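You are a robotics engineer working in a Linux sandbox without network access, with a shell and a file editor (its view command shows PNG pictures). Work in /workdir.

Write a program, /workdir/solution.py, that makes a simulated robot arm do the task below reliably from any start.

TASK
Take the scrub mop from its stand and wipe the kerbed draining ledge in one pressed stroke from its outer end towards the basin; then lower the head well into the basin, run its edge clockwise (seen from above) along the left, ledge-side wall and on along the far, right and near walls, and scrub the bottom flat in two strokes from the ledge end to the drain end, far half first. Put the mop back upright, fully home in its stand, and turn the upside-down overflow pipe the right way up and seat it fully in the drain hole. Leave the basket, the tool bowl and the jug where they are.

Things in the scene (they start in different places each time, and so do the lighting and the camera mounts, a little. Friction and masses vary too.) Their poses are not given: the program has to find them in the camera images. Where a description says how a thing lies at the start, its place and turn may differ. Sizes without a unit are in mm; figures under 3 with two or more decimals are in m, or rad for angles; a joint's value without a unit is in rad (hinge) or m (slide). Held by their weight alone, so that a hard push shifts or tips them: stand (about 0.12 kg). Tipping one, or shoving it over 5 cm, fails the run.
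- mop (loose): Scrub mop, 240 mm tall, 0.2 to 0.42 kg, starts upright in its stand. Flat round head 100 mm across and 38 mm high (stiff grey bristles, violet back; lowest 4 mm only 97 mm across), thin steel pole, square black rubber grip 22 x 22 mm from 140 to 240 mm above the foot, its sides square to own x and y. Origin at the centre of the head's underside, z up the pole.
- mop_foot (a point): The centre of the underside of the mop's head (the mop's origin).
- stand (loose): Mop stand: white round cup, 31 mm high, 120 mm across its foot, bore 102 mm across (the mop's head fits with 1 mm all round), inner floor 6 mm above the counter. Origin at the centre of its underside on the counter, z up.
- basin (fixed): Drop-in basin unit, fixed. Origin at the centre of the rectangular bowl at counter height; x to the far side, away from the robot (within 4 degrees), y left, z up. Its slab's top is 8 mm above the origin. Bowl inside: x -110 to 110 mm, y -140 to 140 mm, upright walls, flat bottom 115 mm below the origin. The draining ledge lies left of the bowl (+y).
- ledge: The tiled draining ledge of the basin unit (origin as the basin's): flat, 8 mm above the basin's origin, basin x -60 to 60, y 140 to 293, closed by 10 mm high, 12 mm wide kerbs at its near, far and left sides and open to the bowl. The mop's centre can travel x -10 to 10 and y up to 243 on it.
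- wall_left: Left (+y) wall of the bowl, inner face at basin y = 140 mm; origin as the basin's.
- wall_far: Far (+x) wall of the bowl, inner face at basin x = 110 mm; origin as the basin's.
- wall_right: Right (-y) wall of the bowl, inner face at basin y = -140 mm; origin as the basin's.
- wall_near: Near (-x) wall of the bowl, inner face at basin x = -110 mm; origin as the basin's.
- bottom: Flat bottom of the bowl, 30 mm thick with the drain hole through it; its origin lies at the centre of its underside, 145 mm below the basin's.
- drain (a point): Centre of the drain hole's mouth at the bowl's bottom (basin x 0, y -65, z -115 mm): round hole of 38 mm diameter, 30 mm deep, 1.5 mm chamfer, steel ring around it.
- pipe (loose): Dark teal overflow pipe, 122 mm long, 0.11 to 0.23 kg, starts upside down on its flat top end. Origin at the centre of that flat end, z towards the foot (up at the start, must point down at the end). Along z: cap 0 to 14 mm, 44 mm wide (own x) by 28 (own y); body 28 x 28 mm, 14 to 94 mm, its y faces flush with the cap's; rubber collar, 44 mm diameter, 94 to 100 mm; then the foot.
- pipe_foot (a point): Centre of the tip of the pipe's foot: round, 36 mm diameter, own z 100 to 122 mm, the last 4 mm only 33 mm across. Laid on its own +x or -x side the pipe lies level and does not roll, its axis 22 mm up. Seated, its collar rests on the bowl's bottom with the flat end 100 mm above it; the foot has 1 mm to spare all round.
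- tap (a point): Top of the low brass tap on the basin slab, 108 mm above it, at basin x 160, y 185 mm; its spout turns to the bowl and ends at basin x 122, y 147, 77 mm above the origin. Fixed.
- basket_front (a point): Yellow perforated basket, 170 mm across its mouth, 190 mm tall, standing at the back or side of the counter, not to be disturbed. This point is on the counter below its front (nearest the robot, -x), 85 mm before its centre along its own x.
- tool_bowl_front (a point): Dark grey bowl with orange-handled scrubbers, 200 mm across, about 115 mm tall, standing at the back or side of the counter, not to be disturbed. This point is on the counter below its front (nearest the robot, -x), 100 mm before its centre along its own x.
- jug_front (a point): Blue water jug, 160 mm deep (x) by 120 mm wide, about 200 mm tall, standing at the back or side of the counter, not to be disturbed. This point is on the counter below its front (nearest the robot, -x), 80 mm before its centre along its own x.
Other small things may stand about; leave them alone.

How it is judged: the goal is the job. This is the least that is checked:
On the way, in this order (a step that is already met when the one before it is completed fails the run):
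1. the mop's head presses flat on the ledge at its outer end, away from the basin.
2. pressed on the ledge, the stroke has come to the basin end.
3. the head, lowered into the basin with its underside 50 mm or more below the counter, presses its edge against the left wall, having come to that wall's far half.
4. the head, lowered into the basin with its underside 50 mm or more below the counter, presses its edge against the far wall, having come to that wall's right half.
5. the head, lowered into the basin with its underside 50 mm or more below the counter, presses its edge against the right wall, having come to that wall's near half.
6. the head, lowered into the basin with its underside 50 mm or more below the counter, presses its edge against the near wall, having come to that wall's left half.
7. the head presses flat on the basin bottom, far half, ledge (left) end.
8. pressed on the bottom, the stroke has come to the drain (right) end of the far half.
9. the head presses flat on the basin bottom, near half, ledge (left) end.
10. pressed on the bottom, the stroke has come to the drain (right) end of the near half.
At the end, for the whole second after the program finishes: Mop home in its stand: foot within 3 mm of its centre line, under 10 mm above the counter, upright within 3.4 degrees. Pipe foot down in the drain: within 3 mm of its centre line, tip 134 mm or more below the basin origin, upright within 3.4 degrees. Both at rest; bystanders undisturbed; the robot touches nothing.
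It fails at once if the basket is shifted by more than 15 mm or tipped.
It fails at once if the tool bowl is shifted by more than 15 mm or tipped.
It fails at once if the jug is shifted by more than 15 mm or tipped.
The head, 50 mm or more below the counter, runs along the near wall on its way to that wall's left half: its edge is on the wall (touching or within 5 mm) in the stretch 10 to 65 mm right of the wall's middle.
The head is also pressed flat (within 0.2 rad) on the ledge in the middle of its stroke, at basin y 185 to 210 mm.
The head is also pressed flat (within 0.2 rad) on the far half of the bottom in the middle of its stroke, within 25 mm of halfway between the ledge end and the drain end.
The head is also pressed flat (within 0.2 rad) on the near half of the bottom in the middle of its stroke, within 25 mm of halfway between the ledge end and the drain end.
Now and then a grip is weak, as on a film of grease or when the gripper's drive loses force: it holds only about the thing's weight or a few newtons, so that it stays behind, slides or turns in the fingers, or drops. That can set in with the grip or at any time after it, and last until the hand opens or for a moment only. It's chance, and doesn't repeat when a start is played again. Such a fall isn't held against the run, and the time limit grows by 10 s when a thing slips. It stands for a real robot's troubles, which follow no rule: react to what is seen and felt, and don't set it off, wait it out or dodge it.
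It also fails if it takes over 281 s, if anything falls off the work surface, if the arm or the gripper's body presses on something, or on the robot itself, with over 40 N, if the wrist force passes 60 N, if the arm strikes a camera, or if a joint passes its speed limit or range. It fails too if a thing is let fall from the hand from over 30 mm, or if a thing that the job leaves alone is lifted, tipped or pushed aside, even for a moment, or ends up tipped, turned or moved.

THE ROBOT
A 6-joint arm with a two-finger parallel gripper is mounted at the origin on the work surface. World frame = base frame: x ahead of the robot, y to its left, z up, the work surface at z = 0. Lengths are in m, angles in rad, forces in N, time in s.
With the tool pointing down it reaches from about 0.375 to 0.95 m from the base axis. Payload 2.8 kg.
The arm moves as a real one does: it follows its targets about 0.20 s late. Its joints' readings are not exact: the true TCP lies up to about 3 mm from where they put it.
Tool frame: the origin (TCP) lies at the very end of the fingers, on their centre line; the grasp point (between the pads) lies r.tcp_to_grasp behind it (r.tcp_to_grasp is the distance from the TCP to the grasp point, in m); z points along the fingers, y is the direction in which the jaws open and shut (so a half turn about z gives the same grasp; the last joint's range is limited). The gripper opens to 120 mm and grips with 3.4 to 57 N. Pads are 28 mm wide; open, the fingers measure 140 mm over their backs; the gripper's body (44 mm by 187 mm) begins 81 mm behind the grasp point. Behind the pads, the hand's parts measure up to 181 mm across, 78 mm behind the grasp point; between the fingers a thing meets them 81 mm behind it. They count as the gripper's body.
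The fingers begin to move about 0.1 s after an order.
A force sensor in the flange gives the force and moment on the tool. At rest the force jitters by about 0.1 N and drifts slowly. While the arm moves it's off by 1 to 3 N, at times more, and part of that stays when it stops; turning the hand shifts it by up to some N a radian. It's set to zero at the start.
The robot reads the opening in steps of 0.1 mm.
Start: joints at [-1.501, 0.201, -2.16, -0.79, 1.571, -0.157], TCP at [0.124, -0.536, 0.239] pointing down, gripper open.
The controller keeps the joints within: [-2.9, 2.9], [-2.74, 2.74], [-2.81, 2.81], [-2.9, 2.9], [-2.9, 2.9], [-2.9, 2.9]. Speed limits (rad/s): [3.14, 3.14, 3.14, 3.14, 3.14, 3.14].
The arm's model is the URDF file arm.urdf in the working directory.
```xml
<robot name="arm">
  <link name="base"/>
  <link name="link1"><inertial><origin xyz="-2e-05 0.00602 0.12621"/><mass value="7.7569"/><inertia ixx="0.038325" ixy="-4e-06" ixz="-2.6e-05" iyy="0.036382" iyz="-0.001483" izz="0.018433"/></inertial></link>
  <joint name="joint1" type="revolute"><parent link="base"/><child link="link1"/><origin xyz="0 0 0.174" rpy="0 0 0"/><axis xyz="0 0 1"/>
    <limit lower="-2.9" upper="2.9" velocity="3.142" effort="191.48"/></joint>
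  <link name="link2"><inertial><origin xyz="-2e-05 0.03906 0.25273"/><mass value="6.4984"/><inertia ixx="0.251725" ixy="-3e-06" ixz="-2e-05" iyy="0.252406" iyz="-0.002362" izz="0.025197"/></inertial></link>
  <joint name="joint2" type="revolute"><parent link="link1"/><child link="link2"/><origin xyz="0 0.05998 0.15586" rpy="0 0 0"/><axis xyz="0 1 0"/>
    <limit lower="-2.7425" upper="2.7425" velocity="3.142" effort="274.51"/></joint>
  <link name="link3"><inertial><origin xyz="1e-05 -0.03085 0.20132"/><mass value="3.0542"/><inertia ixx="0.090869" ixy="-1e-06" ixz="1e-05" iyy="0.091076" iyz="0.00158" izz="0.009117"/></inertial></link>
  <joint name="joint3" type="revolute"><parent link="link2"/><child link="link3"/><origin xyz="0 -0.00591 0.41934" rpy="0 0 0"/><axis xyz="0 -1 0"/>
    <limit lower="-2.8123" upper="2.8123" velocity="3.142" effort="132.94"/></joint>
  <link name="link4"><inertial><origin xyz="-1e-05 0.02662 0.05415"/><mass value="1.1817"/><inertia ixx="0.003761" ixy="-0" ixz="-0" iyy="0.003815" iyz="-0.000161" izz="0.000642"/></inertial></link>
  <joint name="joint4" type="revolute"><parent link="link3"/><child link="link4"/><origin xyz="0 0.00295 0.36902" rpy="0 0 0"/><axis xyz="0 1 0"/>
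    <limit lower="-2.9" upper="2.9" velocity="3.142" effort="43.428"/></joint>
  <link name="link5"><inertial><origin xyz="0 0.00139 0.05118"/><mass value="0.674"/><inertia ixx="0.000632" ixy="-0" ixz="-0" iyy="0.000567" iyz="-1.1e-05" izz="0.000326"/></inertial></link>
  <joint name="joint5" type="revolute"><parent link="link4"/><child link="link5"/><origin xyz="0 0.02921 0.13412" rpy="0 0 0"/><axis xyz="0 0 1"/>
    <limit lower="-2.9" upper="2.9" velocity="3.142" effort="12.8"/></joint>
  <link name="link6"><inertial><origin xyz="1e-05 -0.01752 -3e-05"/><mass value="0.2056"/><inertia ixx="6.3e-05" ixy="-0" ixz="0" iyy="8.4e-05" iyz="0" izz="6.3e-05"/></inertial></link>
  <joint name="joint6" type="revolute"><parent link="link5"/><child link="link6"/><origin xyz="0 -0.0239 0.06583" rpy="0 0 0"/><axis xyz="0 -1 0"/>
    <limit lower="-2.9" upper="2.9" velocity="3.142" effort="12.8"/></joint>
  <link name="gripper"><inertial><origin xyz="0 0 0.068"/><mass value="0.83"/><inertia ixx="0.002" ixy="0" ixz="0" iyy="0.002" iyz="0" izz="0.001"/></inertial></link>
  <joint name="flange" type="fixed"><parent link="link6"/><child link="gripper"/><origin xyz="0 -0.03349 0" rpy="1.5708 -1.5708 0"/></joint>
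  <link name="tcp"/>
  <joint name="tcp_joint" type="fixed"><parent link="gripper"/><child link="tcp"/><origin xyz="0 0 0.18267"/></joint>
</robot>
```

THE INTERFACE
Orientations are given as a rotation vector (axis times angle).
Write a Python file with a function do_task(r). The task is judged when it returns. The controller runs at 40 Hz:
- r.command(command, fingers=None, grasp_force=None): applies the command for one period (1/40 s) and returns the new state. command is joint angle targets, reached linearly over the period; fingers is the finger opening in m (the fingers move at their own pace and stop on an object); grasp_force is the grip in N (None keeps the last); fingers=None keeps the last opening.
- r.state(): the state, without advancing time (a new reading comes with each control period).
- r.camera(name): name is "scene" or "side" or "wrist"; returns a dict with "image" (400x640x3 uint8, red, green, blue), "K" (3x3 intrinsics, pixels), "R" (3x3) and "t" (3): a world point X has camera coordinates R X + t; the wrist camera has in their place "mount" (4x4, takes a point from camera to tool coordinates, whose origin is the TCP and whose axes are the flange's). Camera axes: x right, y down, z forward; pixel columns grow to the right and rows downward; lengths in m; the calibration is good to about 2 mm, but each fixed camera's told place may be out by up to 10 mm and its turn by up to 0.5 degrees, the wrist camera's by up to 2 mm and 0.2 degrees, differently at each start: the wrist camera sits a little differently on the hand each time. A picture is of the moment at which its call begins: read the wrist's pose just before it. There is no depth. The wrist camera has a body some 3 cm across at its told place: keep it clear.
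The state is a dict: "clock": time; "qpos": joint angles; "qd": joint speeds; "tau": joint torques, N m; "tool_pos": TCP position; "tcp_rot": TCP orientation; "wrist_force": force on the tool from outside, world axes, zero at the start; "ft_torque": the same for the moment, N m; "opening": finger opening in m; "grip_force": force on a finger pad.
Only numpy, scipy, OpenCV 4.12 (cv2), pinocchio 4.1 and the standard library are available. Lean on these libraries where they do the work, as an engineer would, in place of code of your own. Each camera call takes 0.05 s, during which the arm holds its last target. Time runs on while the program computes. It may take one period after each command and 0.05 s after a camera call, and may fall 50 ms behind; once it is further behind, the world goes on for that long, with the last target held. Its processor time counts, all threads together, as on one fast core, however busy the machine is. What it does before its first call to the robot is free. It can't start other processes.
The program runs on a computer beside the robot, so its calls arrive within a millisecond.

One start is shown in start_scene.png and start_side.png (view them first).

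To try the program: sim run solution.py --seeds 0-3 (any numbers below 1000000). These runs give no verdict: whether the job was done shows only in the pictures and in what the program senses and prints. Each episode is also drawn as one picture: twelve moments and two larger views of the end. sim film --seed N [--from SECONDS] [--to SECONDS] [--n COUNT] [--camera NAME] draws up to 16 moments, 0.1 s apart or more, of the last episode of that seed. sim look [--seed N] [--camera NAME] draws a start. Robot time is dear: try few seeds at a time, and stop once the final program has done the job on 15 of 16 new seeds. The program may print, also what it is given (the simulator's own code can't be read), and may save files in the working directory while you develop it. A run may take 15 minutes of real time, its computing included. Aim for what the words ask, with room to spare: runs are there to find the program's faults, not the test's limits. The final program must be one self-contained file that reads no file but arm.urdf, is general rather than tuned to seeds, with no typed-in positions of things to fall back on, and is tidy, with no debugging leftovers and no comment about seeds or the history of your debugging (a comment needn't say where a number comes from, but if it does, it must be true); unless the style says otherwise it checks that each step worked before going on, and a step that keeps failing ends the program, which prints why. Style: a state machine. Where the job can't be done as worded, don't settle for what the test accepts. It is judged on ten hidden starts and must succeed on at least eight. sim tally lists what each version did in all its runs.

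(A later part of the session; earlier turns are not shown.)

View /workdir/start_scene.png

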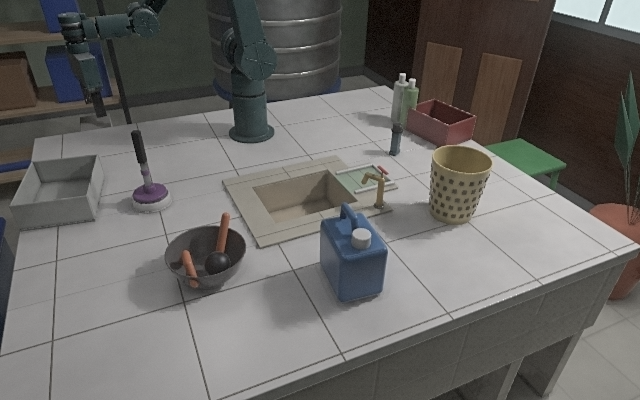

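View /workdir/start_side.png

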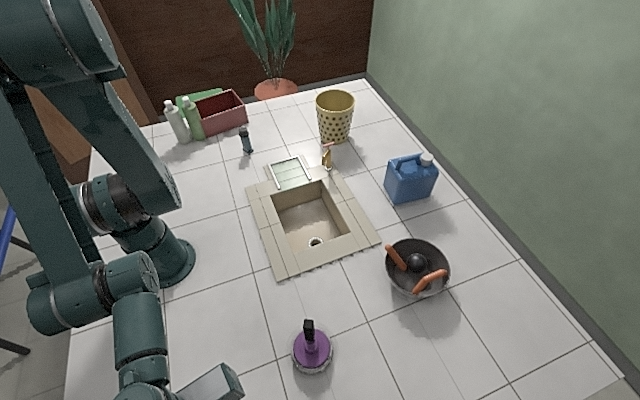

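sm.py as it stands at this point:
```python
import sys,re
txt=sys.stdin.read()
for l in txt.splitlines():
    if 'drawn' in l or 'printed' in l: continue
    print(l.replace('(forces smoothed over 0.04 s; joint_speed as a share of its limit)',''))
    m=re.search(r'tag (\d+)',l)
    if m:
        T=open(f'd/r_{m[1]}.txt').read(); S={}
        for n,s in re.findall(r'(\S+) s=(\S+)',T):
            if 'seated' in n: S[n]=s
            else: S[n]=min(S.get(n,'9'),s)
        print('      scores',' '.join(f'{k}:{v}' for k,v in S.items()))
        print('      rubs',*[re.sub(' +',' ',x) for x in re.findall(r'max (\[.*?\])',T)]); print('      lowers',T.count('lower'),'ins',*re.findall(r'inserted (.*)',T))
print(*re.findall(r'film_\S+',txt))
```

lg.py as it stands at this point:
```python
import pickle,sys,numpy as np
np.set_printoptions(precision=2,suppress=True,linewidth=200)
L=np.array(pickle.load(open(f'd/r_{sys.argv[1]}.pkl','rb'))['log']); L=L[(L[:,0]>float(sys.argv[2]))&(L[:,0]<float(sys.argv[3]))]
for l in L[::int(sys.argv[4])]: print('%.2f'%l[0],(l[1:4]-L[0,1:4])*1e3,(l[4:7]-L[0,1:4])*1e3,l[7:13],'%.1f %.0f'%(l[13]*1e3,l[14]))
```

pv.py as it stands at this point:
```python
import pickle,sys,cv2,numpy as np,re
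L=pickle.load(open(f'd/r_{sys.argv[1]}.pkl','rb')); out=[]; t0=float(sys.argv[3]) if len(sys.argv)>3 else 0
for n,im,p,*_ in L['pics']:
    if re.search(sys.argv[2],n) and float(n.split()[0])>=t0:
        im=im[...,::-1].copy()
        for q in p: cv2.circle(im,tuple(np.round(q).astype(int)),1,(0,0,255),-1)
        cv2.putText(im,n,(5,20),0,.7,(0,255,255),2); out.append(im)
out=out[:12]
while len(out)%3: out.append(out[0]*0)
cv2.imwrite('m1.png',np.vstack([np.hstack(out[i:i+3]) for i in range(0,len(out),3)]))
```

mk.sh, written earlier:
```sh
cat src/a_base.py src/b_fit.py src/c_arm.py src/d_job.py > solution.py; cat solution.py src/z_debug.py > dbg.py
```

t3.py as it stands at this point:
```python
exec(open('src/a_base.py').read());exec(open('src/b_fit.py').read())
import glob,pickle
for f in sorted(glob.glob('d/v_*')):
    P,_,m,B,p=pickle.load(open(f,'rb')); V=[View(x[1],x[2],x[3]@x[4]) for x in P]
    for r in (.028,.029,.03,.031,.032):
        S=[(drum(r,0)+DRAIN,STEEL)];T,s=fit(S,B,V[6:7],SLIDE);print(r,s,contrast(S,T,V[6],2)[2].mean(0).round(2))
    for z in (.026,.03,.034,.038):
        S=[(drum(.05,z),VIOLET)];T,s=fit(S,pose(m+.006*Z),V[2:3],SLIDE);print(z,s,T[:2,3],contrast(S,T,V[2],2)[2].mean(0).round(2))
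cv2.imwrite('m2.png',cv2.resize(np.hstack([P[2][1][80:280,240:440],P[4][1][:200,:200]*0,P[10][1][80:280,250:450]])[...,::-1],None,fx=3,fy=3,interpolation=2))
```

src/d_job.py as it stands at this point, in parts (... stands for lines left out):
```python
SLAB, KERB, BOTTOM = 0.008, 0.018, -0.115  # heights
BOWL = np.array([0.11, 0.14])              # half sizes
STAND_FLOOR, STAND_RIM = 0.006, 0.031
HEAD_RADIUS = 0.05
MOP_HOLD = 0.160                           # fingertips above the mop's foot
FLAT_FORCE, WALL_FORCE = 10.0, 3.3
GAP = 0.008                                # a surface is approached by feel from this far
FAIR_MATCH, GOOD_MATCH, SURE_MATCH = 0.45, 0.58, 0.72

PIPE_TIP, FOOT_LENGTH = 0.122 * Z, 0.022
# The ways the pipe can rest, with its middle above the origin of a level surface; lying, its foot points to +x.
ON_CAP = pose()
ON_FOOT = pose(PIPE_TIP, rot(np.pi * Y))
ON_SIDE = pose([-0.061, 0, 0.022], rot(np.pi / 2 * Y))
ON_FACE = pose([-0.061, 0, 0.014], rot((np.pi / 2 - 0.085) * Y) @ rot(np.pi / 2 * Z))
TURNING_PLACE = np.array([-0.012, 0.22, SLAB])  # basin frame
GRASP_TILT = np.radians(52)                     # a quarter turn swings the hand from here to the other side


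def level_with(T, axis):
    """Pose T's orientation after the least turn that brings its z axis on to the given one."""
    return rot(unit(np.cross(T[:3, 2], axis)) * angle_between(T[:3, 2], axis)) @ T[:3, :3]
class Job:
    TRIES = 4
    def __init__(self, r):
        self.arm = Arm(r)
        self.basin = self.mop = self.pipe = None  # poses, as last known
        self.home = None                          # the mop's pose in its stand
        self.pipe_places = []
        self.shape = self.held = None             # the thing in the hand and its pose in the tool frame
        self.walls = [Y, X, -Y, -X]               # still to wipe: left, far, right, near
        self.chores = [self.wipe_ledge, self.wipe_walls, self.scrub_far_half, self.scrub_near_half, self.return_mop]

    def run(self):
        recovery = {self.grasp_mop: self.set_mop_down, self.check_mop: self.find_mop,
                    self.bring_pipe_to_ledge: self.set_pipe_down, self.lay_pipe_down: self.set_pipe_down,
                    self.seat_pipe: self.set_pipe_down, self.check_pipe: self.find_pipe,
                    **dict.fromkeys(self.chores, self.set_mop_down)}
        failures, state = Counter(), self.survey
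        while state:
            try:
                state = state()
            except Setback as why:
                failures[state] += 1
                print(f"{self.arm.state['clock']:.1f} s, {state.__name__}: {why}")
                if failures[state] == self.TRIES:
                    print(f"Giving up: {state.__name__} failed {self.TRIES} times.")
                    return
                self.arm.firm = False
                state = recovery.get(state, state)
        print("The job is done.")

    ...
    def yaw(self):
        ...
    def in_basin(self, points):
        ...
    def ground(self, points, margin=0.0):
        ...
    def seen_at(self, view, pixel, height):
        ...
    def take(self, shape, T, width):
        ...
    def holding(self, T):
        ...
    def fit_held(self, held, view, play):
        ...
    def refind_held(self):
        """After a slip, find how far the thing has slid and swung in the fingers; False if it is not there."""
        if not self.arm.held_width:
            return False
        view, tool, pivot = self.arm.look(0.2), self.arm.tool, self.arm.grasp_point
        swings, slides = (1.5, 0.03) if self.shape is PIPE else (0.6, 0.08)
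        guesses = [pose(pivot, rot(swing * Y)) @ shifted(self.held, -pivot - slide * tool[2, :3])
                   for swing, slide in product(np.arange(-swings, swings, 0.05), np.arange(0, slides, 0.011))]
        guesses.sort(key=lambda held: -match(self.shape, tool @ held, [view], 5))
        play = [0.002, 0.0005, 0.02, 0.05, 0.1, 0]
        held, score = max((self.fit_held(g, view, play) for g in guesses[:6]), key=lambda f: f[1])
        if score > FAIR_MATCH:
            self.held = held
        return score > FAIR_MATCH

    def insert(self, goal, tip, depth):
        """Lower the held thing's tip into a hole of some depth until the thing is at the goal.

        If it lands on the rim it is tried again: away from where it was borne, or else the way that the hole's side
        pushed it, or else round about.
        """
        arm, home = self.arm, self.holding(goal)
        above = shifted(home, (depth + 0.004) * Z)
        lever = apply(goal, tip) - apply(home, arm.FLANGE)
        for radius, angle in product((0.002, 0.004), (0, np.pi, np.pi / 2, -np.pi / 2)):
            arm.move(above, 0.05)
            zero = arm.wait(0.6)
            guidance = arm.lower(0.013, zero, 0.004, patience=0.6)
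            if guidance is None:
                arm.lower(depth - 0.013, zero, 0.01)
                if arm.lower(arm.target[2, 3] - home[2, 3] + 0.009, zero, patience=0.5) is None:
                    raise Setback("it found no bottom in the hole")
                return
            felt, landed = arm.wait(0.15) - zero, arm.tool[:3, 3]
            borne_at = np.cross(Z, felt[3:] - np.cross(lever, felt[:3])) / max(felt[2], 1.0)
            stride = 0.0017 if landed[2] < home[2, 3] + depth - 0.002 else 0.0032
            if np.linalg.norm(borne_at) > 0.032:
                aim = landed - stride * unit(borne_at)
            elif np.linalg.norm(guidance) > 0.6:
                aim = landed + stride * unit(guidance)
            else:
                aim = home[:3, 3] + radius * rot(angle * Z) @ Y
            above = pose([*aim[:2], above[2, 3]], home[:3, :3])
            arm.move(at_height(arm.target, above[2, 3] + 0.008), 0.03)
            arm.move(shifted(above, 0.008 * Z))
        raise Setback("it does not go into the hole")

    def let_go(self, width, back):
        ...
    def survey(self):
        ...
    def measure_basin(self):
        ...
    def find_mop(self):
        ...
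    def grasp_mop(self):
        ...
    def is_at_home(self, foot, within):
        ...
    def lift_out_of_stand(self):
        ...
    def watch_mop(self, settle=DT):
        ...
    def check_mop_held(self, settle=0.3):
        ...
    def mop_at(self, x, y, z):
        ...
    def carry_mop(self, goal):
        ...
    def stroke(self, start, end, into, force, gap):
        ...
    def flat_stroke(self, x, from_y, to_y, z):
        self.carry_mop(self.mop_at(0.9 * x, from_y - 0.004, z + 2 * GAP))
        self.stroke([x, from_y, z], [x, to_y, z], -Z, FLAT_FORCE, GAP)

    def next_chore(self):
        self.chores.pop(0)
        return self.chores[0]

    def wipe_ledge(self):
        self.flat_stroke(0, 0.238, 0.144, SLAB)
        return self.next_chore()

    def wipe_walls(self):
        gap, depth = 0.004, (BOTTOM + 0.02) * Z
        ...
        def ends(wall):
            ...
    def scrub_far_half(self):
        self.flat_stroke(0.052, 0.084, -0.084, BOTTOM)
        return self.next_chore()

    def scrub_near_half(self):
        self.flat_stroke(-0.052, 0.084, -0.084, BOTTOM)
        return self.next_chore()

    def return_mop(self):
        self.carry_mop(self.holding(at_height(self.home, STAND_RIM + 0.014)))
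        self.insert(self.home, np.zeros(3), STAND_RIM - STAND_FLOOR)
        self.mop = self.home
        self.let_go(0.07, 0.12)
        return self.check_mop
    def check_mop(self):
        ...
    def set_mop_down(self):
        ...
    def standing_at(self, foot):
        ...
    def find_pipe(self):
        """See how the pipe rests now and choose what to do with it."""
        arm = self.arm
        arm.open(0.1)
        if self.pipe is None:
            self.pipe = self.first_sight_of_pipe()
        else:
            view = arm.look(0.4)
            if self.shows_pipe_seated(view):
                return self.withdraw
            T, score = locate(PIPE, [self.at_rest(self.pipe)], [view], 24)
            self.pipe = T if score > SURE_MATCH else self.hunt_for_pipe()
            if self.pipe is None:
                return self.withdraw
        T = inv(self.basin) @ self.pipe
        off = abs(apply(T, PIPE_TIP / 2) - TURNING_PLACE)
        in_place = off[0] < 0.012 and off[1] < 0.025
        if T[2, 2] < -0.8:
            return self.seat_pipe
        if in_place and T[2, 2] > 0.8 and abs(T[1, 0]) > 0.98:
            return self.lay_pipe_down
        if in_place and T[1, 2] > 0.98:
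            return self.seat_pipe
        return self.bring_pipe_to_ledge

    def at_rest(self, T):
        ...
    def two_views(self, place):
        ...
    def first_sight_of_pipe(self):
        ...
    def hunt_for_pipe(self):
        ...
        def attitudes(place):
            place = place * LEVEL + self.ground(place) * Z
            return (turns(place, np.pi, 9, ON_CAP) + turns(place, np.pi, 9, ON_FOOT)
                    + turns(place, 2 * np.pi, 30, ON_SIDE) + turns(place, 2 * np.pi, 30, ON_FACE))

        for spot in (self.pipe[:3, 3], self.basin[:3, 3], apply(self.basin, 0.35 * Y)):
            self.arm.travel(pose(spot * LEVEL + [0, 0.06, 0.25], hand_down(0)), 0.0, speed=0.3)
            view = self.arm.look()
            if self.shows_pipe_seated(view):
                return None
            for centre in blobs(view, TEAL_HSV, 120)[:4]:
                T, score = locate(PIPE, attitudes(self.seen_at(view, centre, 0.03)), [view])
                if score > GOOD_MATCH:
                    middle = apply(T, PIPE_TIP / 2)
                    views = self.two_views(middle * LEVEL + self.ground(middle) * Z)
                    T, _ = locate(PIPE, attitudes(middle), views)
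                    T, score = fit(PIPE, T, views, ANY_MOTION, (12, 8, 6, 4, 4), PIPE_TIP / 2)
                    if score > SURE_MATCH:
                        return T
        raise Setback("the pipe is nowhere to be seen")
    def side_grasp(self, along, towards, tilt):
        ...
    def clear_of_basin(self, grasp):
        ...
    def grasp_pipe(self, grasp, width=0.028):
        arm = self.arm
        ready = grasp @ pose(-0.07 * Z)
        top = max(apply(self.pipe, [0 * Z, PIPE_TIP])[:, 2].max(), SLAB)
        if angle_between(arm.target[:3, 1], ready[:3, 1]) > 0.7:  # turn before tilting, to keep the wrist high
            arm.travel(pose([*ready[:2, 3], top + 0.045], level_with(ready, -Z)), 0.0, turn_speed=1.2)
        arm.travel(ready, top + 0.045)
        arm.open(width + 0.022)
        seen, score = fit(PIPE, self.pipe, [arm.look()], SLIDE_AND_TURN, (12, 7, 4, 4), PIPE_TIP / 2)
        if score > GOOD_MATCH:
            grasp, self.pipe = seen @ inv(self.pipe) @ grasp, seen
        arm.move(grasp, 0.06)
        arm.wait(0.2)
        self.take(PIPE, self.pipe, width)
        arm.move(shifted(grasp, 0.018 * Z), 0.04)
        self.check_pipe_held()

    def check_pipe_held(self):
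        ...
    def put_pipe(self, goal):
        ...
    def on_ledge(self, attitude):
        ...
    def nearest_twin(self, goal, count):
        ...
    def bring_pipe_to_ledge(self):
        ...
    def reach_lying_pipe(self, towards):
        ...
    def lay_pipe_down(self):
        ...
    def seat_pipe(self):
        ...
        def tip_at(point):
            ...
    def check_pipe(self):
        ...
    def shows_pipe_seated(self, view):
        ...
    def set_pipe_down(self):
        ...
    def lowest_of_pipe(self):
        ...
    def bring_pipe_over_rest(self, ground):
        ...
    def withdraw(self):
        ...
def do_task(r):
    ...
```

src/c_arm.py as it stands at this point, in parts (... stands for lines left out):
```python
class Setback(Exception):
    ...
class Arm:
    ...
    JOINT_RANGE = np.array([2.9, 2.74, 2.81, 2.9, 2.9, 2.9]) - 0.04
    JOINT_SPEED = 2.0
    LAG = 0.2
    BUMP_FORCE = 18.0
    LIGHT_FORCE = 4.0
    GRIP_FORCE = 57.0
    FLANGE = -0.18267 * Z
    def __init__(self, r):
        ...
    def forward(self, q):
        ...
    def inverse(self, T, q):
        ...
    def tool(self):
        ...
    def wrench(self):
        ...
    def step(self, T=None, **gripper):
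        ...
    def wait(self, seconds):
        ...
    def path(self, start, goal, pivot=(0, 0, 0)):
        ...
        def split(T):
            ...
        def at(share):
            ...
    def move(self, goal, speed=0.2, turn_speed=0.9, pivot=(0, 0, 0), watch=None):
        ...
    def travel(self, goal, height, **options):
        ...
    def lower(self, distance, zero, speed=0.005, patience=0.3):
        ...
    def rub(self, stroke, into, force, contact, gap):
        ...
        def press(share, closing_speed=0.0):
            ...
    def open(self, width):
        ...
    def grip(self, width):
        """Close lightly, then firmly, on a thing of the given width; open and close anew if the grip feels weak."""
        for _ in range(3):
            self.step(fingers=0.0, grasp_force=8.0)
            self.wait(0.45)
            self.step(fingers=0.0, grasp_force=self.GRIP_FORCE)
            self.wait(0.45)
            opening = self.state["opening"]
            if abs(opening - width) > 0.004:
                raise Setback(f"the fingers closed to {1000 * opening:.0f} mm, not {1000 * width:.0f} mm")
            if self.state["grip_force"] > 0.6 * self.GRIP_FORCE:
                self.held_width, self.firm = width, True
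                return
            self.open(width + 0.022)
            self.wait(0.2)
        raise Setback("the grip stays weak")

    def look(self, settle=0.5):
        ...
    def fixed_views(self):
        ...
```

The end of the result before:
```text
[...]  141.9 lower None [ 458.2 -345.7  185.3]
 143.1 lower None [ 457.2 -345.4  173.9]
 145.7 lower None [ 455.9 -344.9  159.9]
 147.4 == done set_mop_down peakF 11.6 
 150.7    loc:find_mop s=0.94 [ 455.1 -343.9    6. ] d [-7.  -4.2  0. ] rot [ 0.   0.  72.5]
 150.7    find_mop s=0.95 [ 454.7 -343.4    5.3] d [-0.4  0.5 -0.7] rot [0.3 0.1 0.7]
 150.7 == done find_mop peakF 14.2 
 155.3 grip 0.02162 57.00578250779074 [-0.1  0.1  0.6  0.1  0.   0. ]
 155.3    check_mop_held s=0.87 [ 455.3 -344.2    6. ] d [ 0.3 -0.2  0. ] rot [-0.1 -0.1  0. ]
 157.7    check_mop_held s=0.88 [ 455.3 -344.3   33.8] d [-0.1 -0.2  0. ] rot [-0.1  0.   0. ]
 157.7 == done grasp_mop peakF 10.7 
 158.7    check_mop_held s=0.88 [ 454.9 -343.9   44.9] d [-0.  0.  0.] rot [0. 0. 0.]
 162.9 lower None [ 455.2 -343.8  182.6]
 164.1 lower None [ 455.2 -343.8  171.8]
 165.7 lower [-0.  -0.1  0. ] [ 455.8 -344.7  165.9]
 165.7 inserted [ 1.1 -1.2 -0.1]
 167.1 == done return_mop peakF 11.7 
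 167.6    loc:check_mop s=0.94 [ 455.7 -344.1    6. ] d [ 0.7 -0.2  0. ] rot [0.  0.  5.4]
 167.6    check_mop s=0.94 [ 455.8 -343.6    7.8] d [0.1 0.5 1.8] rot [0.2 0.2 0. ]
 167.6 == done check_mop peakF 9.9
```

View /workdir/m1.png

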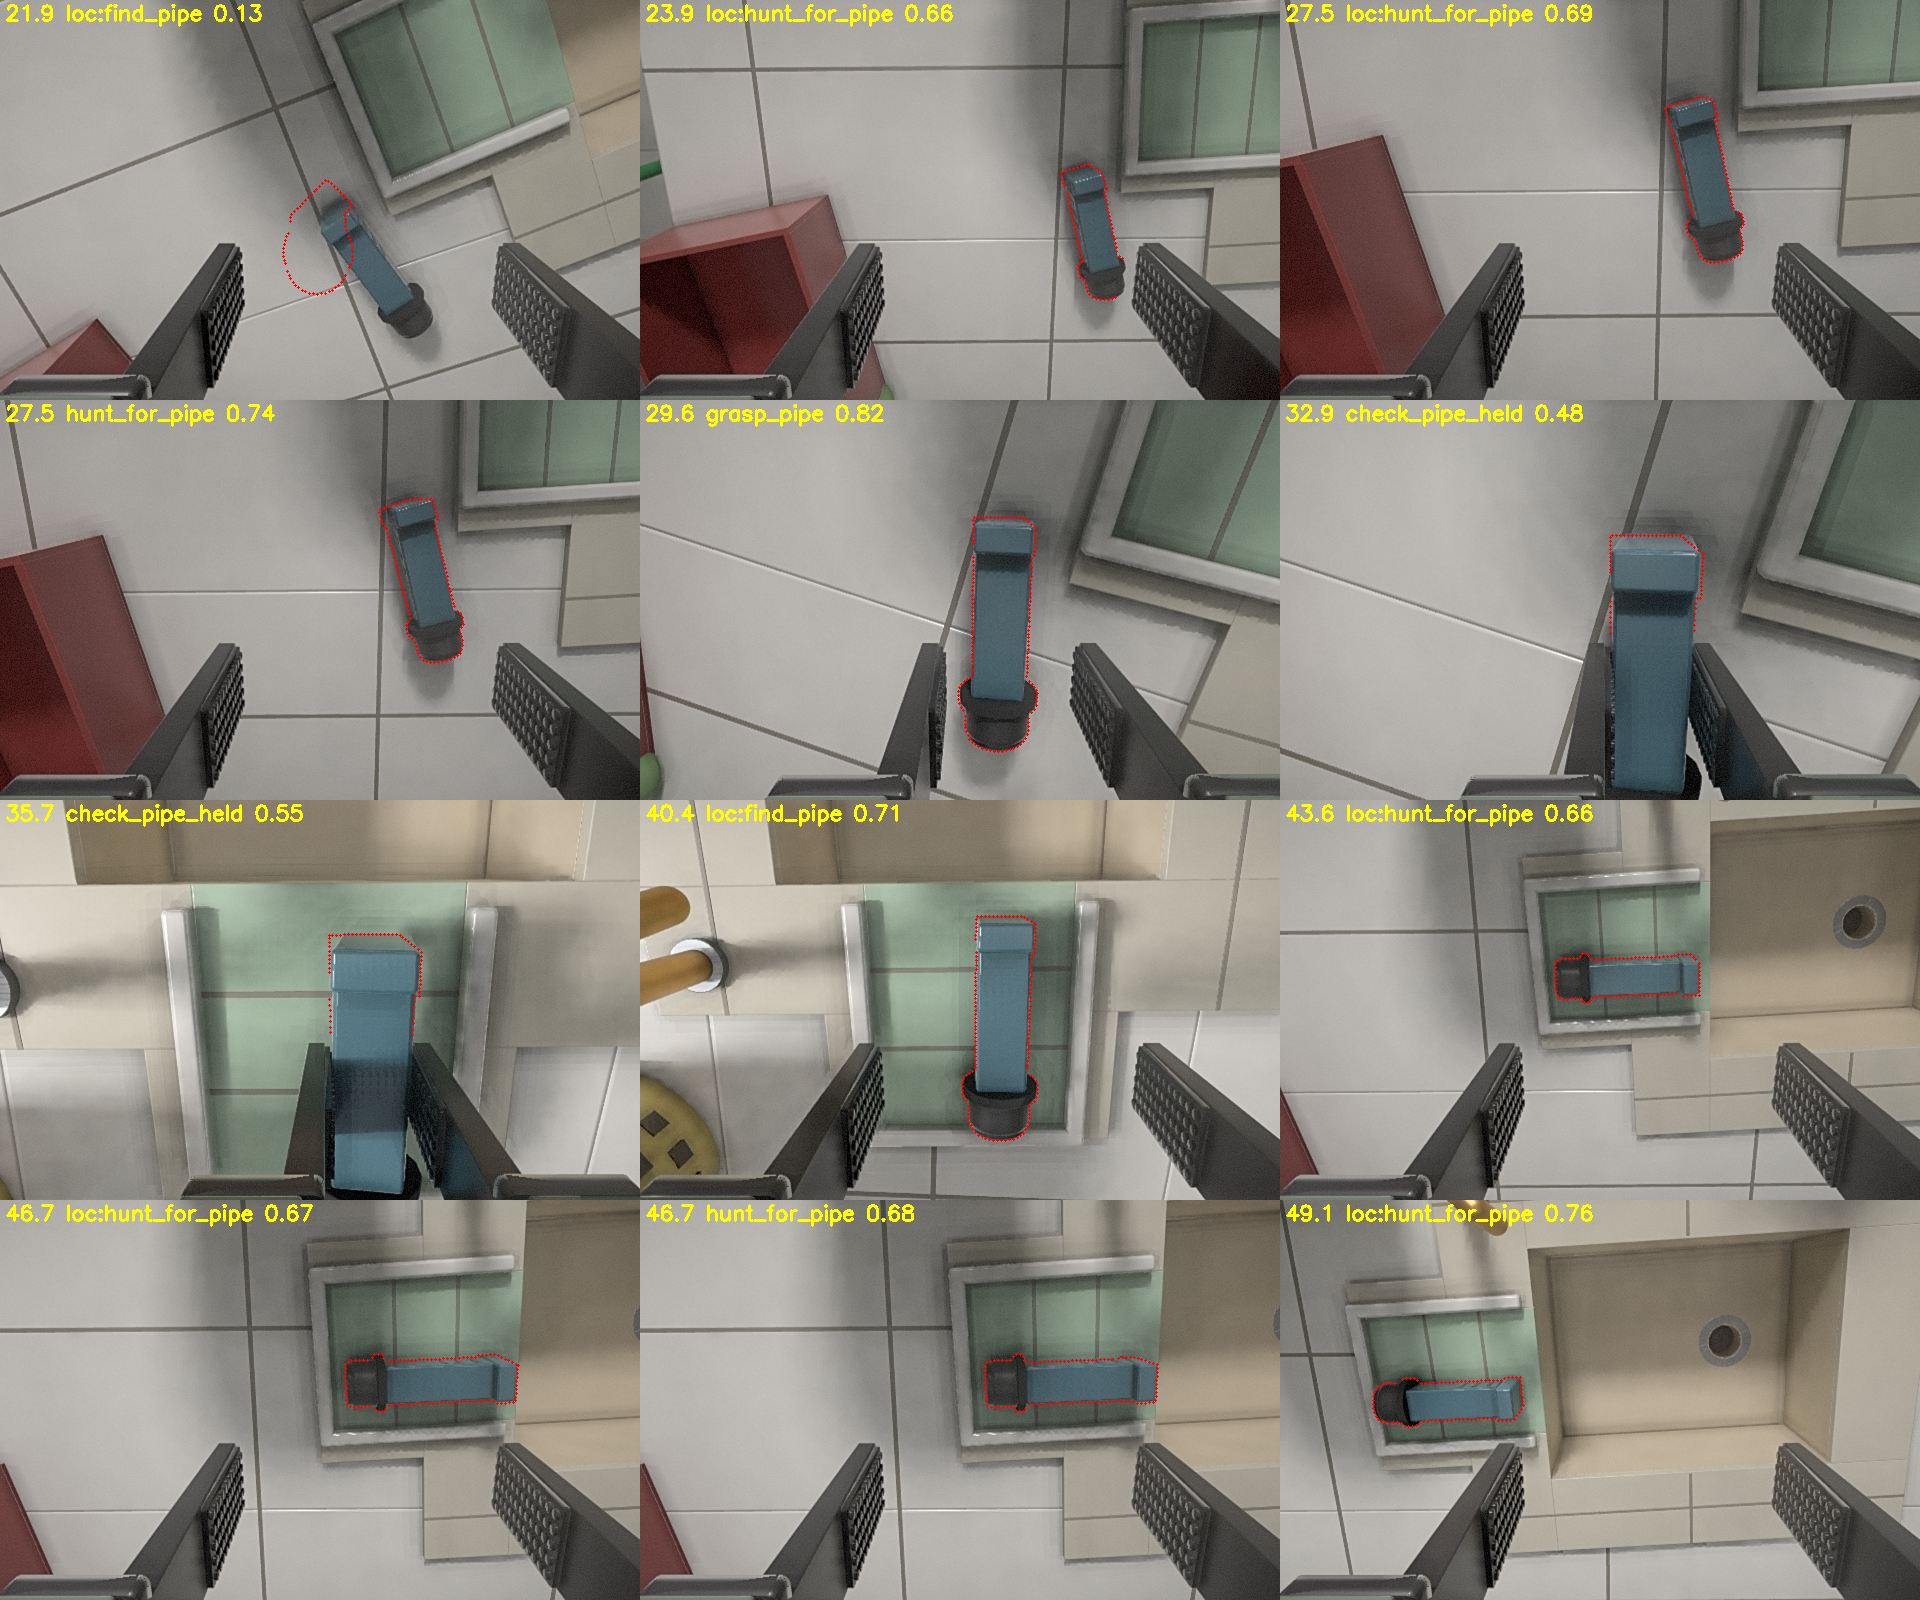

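```bash
cd /workdir; cat > t5.py <<'E'
exec(open('solution.py').read())
import glob,pickle
P=[]
for f in glob.glob('d/r_*.pkl'):
    for n,im,p,K,C,vis,T0,T in pickle.load(open(f,'rb'))['pics'][:60]:
        if 'pipe' in n and 'seat' not in n and float(n.split()[-1])>.45:
            v=View(im,K,C); v.visible=vis; P.append((v,T))
for c in [TEAL,(-1.6,-.8,1.9,-99),(-2.4,-.8,2.6,-99),(-3,0,2.4,-99),(-2,-1.8,3.2,-99)]:
    S=[(k,c if col==TEAL else col) for k,col in PIPE]
    print(c,np.percentile([match(S,T,[v]) for v,T in P],[0,5,25,50]).round(2),np.percentile([match(S,shifted(T,np.array([.012,.012,0])),[v]) for v,T in P],[50,95,100]).round(2))
E
python3 t5.py
```

```text
(-2.4, 0.6, 1.3, -inf) [0.   0.53 0.67 0.83] [0.11 0.19 0.26]
(-1.6, -0.8, 1.9, -99) [0.   0.52 0.67 0.82] [0.11 0.18 0.26]
(-2.4, -0.8, 2.6, -99) [0.   0.58 0.75 0.86] [0.12 0.2  0.27]
(-3, 0, 2.4, -99) [0.   0.59 0.76 0.86] [0.12 0.21 0.27]
(-2, -1.8, 3.2, -99) [0.   0.58 0.76 0.86] [0.12 0.2  0.27]
```

```bash
cd /workdir; python3 - <<'E'
def sub(a,b):
    global s
    assert a in s,a; s=s.replace(a,b)
s=open('src/b_fit.py').read(); sub("(-2.4, 0.6, 1.3,","(-2.8, -0.2, 2.4,"); open('src/b_fit.py','w').write(s)
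s=open('src/d_job.py').read()
sub("0.45, 0.58, 0.72","0.38, 0.52, 0.66")
sub("""[view])
                if score > GOOD_MATCH:""","""[view])
                if score > FAIR_MATCH:""")
sub("""                    T, _ = locate(PIPE, attitudes(middle), views)
                    T, score = fit(PIPE, T, views, ANY_MOTION, (12, 8, 6, 4, 4), PIPE_TIP / 2)
                    if score > SURE_MATCH:
                        return T
""","""                    T, score = locate(PIPE, attitudes(middle), views)
                    propped, better = fit(PIPE, T, views, ANY_MOTION, (12, 8, 6, 4, 4), PIPE_TIP / 2)
                    if max(score, better) > SURE_MATCH:
                        return propped if better > score + 0.1 else T
""")
sub("""                if arm.lower(arm.target[2, 3] - home[2, 3] + 0.009, zero, patience=0.5) is None:
                    raise Setback("it found no bottom in the hole")
""","""                arm.lower(arm.target[2, 3] - home[2, 3] + 0.008, zero, patience=0.5)
                if arm.tool[2, 3] > home[2, 3] + 0.01:
                    raise Setback("it jams in the hole")
""")
sub("[-0.012, 0.22, SLAB]","[-0.017, 0.22, SLAB]")
open('src/d_job.py','w').write(s)
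s=open('src/c_arm.py').read()
sub("            self.open(width + 0.022)\n","            print(f\"{self.state['clock']:.1f} s: the grip feels weak, gripping anew\")\n            self.open(width + 0.022)\n")
open('src/c_arm.py','w').write(s)
E
sh mk.sh; (cat dbg.py src/y_hook.py; echo "FAULTS={'53425':('pipe',[('bring_pipe_to_ledge',2.1,'drop'),('seat_pipe',1.3,'weak'),('seat_pipe',3.4,'drop')]),
'55619':('pipe',[('bring_pipe_to_ledge',0.5,'slide'),('lay_pipe_down',0.1,'weak'),('seat_pipe',2.6,'slide')]),
'53405':('mop',[('grasp_mop',1.,'slide'),('wipe_ledge',11,'weak'),('return_mop',1.9,'drop')])}") > flt.py; sim run flt.py --seeds 1-3 | python3 sm.py;  sim run dbg.py --seeds 11-14 | python3 sm.py
```

```text
seed 1: ran (66.98 s, 0.43 s of it while the program computed)
  peaks : {'wrist_N': 5.43, 'joint_speed': 0.63}
    tag 53425
      scores loc:measure_basin:0.79 measure_basin:0.79 loc:first_sight_of_pipe:0.91 grasp_pipe:0.82 check_pipe_held:0.54 loc:find_pipe:0.26 loc:hunt_for_pipe:0.73 hunt_for_pipe:0.73 seat_pipe:0.68 loc:shows_pipe_seated:0.88
      rubs
      lowers 4 ins [ 0.6 -0.2 -1.4]
    FAULT drop bring_pipe_to_ledge 19.8
    20.4 s, bring_pipe_to_ledge: it slipped out of the fingers
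    FAULT weak seat_pipe 52.8
    The job is done.
seed 2: ran (119.37 s, 0.82 s of it while the program computed)
  peaks : {'wrist_N': 8.34, 'joint_speed': 0.62}
    tag 55619
      scores loc:measure_basin:0.81 measure_basin:0.81 loc:first_sight_of_pipe:0.94 grasp_pipe:0.81 loc:find_pipe:0.25 check_pipe_held:0.36 loc:shows_pipe_seated:0.92 loc:hunt_for_pipe:0.71 hunt_for_pipe:0.80 seat_pipe:0.64
      rubs
      lowers 7 ins [ 0.3 -0.1  0.6]
    FAULT slide bring_pipe_to_ledge 17.9
    18.2 s, bring_pipe_to_ledge: it slipped out of the fingers
    FAULT weak lay_pipe_down 39.3
    FAULT slide seat_pipe 55.7
    56.0 s, seat_pipe: it slipped out of the fingers
    71.8 s, bring_pipe_to_ledge: the pipe has moved in the fingers
    102.6 s: the grip feels weak, gripping anew
    The job is done.
seed 3: ran (161.67 s)
  peaks : {'wrist_N': 17.82, 'joint_speed': 0.61}
    tag 53405
      scores loc:measure_basin:0.79 measure_basin:0.79 loc:find_mop:0.83 find_mop:0.87 check_mop_held:0.85 watch_mop:0.86 loc:check_mop:0.93 check_mop:0.92
      rubs [ 7.6 8.9 10.2] [1.9 3.5 6. ] [1.9 3.5 4.6] [2.5 3.6 4.8] [1.9 3.1 4.4] [ 4.5 13.4 21.5] [ 3.4 8.9 16. ]
      lowers 5 ins [ 1.  -1.1 -0.2]
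    FAULT slide grasp_mop 19.2
    20.6 s, grasp_mop: the mop has moved in the fingers
    FAULT weak wipe_ledge 43.1
    57.1 s, wipe_walls: it gives way when pressed
    FAULT drop return_mop 134.5
    134.9 s, return_mop: the mop has moved in the fingers
    The job is done.
3 run
film_37_1.png film_37_2.png film_37_3.png
seed 11: ran (171.5 s, 0.07 s of it while the program computed)
  peaks : {'wrist_N': 17.96, 'joint_speed': 0.62}
    tag 52558
      scores loc:measure_basin:0.79 measure_basin:0.80 loc:find_mop:0.94 find_mop:0.95 check_mop_held:0.87 loc:check_mop:0.92 check_mop:0.92 loc:first_sight_of_pipe:0.20 grasp_pipe:0.84 check_pipe_held:0.79 loc:find_pipe:0.89 loc:shows_pipe_seated:0.96 seat_pipe:0.73
      rubs [ 7.7 13.5 19.9] [1.2 3.5 6.8] [2.1 3.4 4.8] [2.5 3.6 4.3] [2.5 3.4 5.1] [ 3.9 13. 20.6] [ 4.1 9.1 11.2]
      lowers 8 ins [ 0.9 -1.4  0. ] [ 0.6 -0.2 -0.7]
    116.1 s, find_pipe: what the fixed cameras showed is not the pipe
    154.6 s: the grip feels weak, gripping anew
    The job is done.
seed 12: ran (170.7 s, 0.07 s of it while the program computed)
  peaks : {'wrist_N': 18.04, 'joint_speed': 0.62}
    tag 52295
      scores loc:measure_basin:0.73 measure_basin:0.74 loc:find_mop:0.91 find_mop:0.91 check_mop_held:0.87 loc:check_mop:0.92 check_mop:0.92 loc:first_sight_of_pipe:0.93 grasp_pipe:0.86 check_pipe_held:0.70 loc:find_pipe:0.86 loc:shows_pipe_seated:0.99 seat_pipe:0.74
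      rubs [ 7.4 13.2 18.8] [1.1 3.4 7.2] [2. 3.3 4.8] [2.6 3.5 4.4] [2.5 3.4 5.2] [ 2.8 13. 20.3] [ 3.6 9. 10.7]
      lowers 10 ins [ 1.2 -1.2 -0.1] [ 0.8 -2.3 -1.5]
    The job is done.
seed 13: ran (165.84 s, 0.09 s of it while the program computed)
  peaks : {'wrist_N': 18.22, 'joint_speed': 0.62}
    tag 53200
      scores loc:measure_basin:0.79 measure_basin:0.80 loc:find_mop:0.90 find_mop:0.90 check_mop_held:0.85 watch_mop:0.88 loc:check_mop:0.90 check_mop:0.89 loc:first_sight_of_pipe:0.89 grasp_pipe:0.77 check_pipe_held:0.77 loc:find_pipe:0.85 loc:shows_pipe_seated:0.96 seat_pipe:0.74
      rubs [ 7.6 14. 19.5] [0.7 3.6 7.2] [2. 3.4 4.6] [2.5 3.6 4.6] [2.4 3.4 5.7] [ 4.5 13. 19.6] [ 3.4 13.2 21. ]
      lowers 8 ins [ 0.7 -1.4 -0.1] [ 0.7 -1.1 -0.6]
    The job is done.
seed 14: ran (168.33 s, 0.08 s of it while the program computed)
  peaks : {'wrist_N': 16.76, 'joint_speed': 0.61}
    tag 54344
      scores loc:measure_basin:0.73 measure_basin:0.73 loc:find_mop:0.87 find_mop:0.88 check_mop_held:0.84 watch_mop:0.87 loc:check_mop:0.88 check_mop:0.89 loc:first_sight_of_pipe:0.87 grasp_pipe:0.77 check_pipe_held:0.71 loc:find_pipe:0.36 loc:shows_pipe_seated:0.88 seat_pipe:0.69
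      rubs [ 7.5 14.5 20.7] [0.1 3.5 6.2] [2.3 3.4 4.6] [2.5 3.6 5. ] [2.5 3.4 4.5] [ 5.5 13.5 19.8] [ 3.7 13.2 17.6]
      lowers 8 ins [ 0.5 -1.2 -0. ] [ 0.6 -0.4 -0.3]
    161.3 s, check_pipe: the pipe is not seated
    The job is done.
4 run
film_41_11.png film_41_12.png film_41_13.png film_41_14.png
```

```bash
cd /workdir; grep first d/r_52558.txt; tail -14 d/r_52295.txt; tail -10 d/r_54344.txt; grep 'rub' d/r_54344.txt | head -2; t=$(grep rub d/r_54344.txt | sed -n 2p | awk '{print $1}'); python3 lg.py 54344 $(python3 -c "print($t-5.8)") $t 10; python3 pv.py 52558 first; cp m1.png m2.png; python3 pv.py 54344 . 155; python3 -c "
import cv2,numpy as np
cv2.imwrite('m1.png',np.vstack([cv2.imread('m2.png'),cv2.imread('m1.png')]))"; sim look --seed 11
```

View /workdir/m1.png

```text
 116.1    loc:first_sight_of_pipe s=0.20 [ 882.7 -273.3    0. ] d [ 0.7 -9.3  0. ] rot [0.  0.  5.7]
 120.9    loc:first_sight_of_pipe s=0.90 [419.4 520.1   0. ] d [-0.6 28.1  0. ] rot [  0.    0.  126.3]
 143.5    grasp_pipe s=0.86 [505.5 223.9  30. ] d [0.6 0.1 0. ] rot [-0.   0.  -0.1]
 145.9 grip 0.02783 56.97210431098938 [-0.2 -1.2  1.4  0.  -0.  -0. ]
 146.8    check_pipe_held s=0.87 [505.3 224.   47.4] d [-0.3  0.1 -0.2] rot [ 0.2 -0.2 -0.1]
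 150.2    check_pipe_held s=0.70 [515.1  -0.5  23.6] d [0.2 0.1 0.1] rot [-0.6 -0.1  0.2]
 150.2    seat_pipe s=0.74 [517.1  65.6   1. ] d [0.2 1.  1. ] rot [ 0.  0. -0.]
 154.4 lower [-0.1  0.2  0. ] [515.2  -3.4 -42.8]
 158.6 lower [ 0.1 -0.1  0. ] [515.3  -1.4 -38.7]
 163.7 lower None [514.7  -5.1 -45.3]
 164.6 lower None [514.6  -5.  -53.3]
 166.4 lower [ 0.2 -0.5  0. ] [515.5  -5.5 -60.5]
 166.4 inserted [ 0.8 -2.3 -1.5]
 167.6 == done seat_pipe peakF 7.1 
 168.1    loc:shows_pipe_seated s=0.99 [515.3  -0.8 -15. ] d [ 0.7 -0.5  0. ] rot [ 0.   0.  88.6]
 168.1 == done check_pipe peakF 3.7 
 152.9    check_pipe_held s=0.71 [548.9 -29.4  23.3] d [-0.1 -0.1  0. ] rot [-0.2 -0.1  0.2]
 152.9    seat_pipe s=0.69 [546.   34.9  -0.6] d [ 0.5 -1.1 -0.6] rot [ 0. -0.  0.]
 157.1 lower None [549.4 -33.8 -47. ]
 158.0 lower None [549.4 -33.8 -54.9]
 159.6 lower [-0.1  0.1  0. ] [550.2 -34.2 -61. ]
 159.6 inserted [ 0.6 -0.4 -0.3]
 160.8 == done seat_pipe peakF 5.8 
 162.1    loc:find_pipe s=0.36 [547.4 -15.6   7. ] d [-1.9 14.5  0. ] rot [0.  0.  5.2]
 165.8    loc:shows_pipe_seated s=0.88 [549.5 -29.  -15. ] d [ 0.7  0.  -0. ] rot [ 0.   0.  93.9]
 165.8 == done find_pipe peakF 3.0 
  35.4 rub [ 0.  0. -1.] min/mean/max [ 7.5 14.5 20.7] depth [ 1.  -1.6] open 0.02162
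  46.4 rub [-0.  1.  0.] min/mean/max [0.1 3.5 6.2] depth [ 1.2 -0.2] open 0.02162
40.62 [0. 0. 0.] [-0.66 -0.98  0.01] [ 1.65 -1.35 -3.7  -0.41 -0.03 -0.04] 21.6 57
40.88 [-0.02  0.33  0.  ] [-0.48 -0.66  0.07] [ 1.26 -1.52 -3.62 -0.66  0.09 -0.01] 21.6 57
41.12 [-0.01  0.3   0.  ] [ 0.15 -0.42  0.24] [ 0.95 -2.27 -3.55 -0.97  0.09 -0.01] 21.6 57
41.38 [0.37 0.14 0.  ] [ 0.2  -0.34  0.22] [ 1.05 -3.36 -3.58 -1.21  0.07  0.  ] 21.6 57
41.62 [ 3.03 -0.05  0.  ] [ 0.76 -0.24  0.09] [ 0.44 -4.37 -3.95 -1.44  0.25  0.02] 21.6 57
41.88 [ 8.2  -0.28  0.  ] [4.54 0.03 0.93] [-0.23 -4.74 -4.71 -1.64  0.27  0.03] 21.6 57
42.12 [15.19 -0.57  0.  ] [10.93  0.42  2.19] [-0.38 -5.02 -4.15 -1.82  0.27  0.02] 21.6 57
42.38 [22.26 -0.86  0.  ] [17.41  0.79  1.97] [-0.41 -5.69 -3.42 -1.87  0.33  0.04] 21.6 57
42.62 [29.33 -1.23  0.  ] [24.14  1.2   1.89] [-0.66 -5.8  -3.81 -1.96  0.33  0.05] 21.6 57
42.88 [36.39 -1.36  0.  ] [31.19  1.24  1.9 ] [ 0.51 -5.59 -4.12 -1.71  0.29  0.05] 21.6 57
43.12 [43.43 -1.17  0.  ] [38.29  0.89  1.12] [-0.23 -3.13 -3.26 -1.28  0.21  0.02] 21.6 57
43.38 [50.45 -0.45  0.  ] [45.23  0.61  0.26] [ 0.39 -1.87 -4.45 -0.83  0.13  0.01] 21.6 57
43.62 [57.47  0.22  0.  ] [52.17  0.83  0.  ] [ 0.66 -1.74 -4.02 -0.64  0.08  0.01] 21.6 57
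43.88 [64.47  1.18  0.  ] [59.28  1.07 -0.  ] [ 0.27 -0.71 -4.14 -0.35  0.04 -0.02] 21.6 57
44.12 [71.47  2.3   0.  ] [66.37  1.37 -0.03] [ 0.66  0.04 -3.67 -0.15  0.03 -0.01] 21.6 57
44.38 [78.47  3.42  0.  ] [73.48  1.71 -0.06] [ 0.66  0.14 -4.12 -0.04  0.01 -0.01] 21.6 57
44.62 [85.46  4.6   0.  ] [80.59  2.09 -0.08] [ 0.29 -0.27 -4.07 -0.02  0.02 -0.  ] 21.6 57
44.88 [92.49  5.16  0.  ] [87.19  3.35 -0.24] [-0.02 -1.27 -3.48 -0.6   0.1  -0.01] 21.6 57
45.12 [99.52  5.6   0.  ] [94.2   4.03 -0.2 ] [-0.08 -1.7  -3.06 -0.85  0.16  0.02] 21.6 57
45.38 [106.03   5.81   0.  ] [101.18   4.53  -0.21] [ 0.38 -3.28 -3.76 -1.21  0.2   0.03] 21.6 57
45.62 [110.2    5.48   0.  ] [106.95   4.94  -0.23] [-0.24 -4.86 -3.49 -1.63  0.28  0.03] 21.6 57
45.88 [111.87   4.91   0.  ] [110.34   5.16  -0.22] [-0.06 -4.85 -3.75 -1.8   0.29  0.02] 21.6 57
46.12 [111.92   4.31   0.  ] [111.32   5.22  -0.25] [ 0.06 -4.7  -3.7  -1.83  0.3   0.04] 21.6 57
46.38 [112.09   1.     0.  ] [111.36   5.22  -0.24] [ 0.26 -4.87 -3.64 -1.8   0.27  0.04] 21.6 57
picture: /workdir/pics/look_14.png
```

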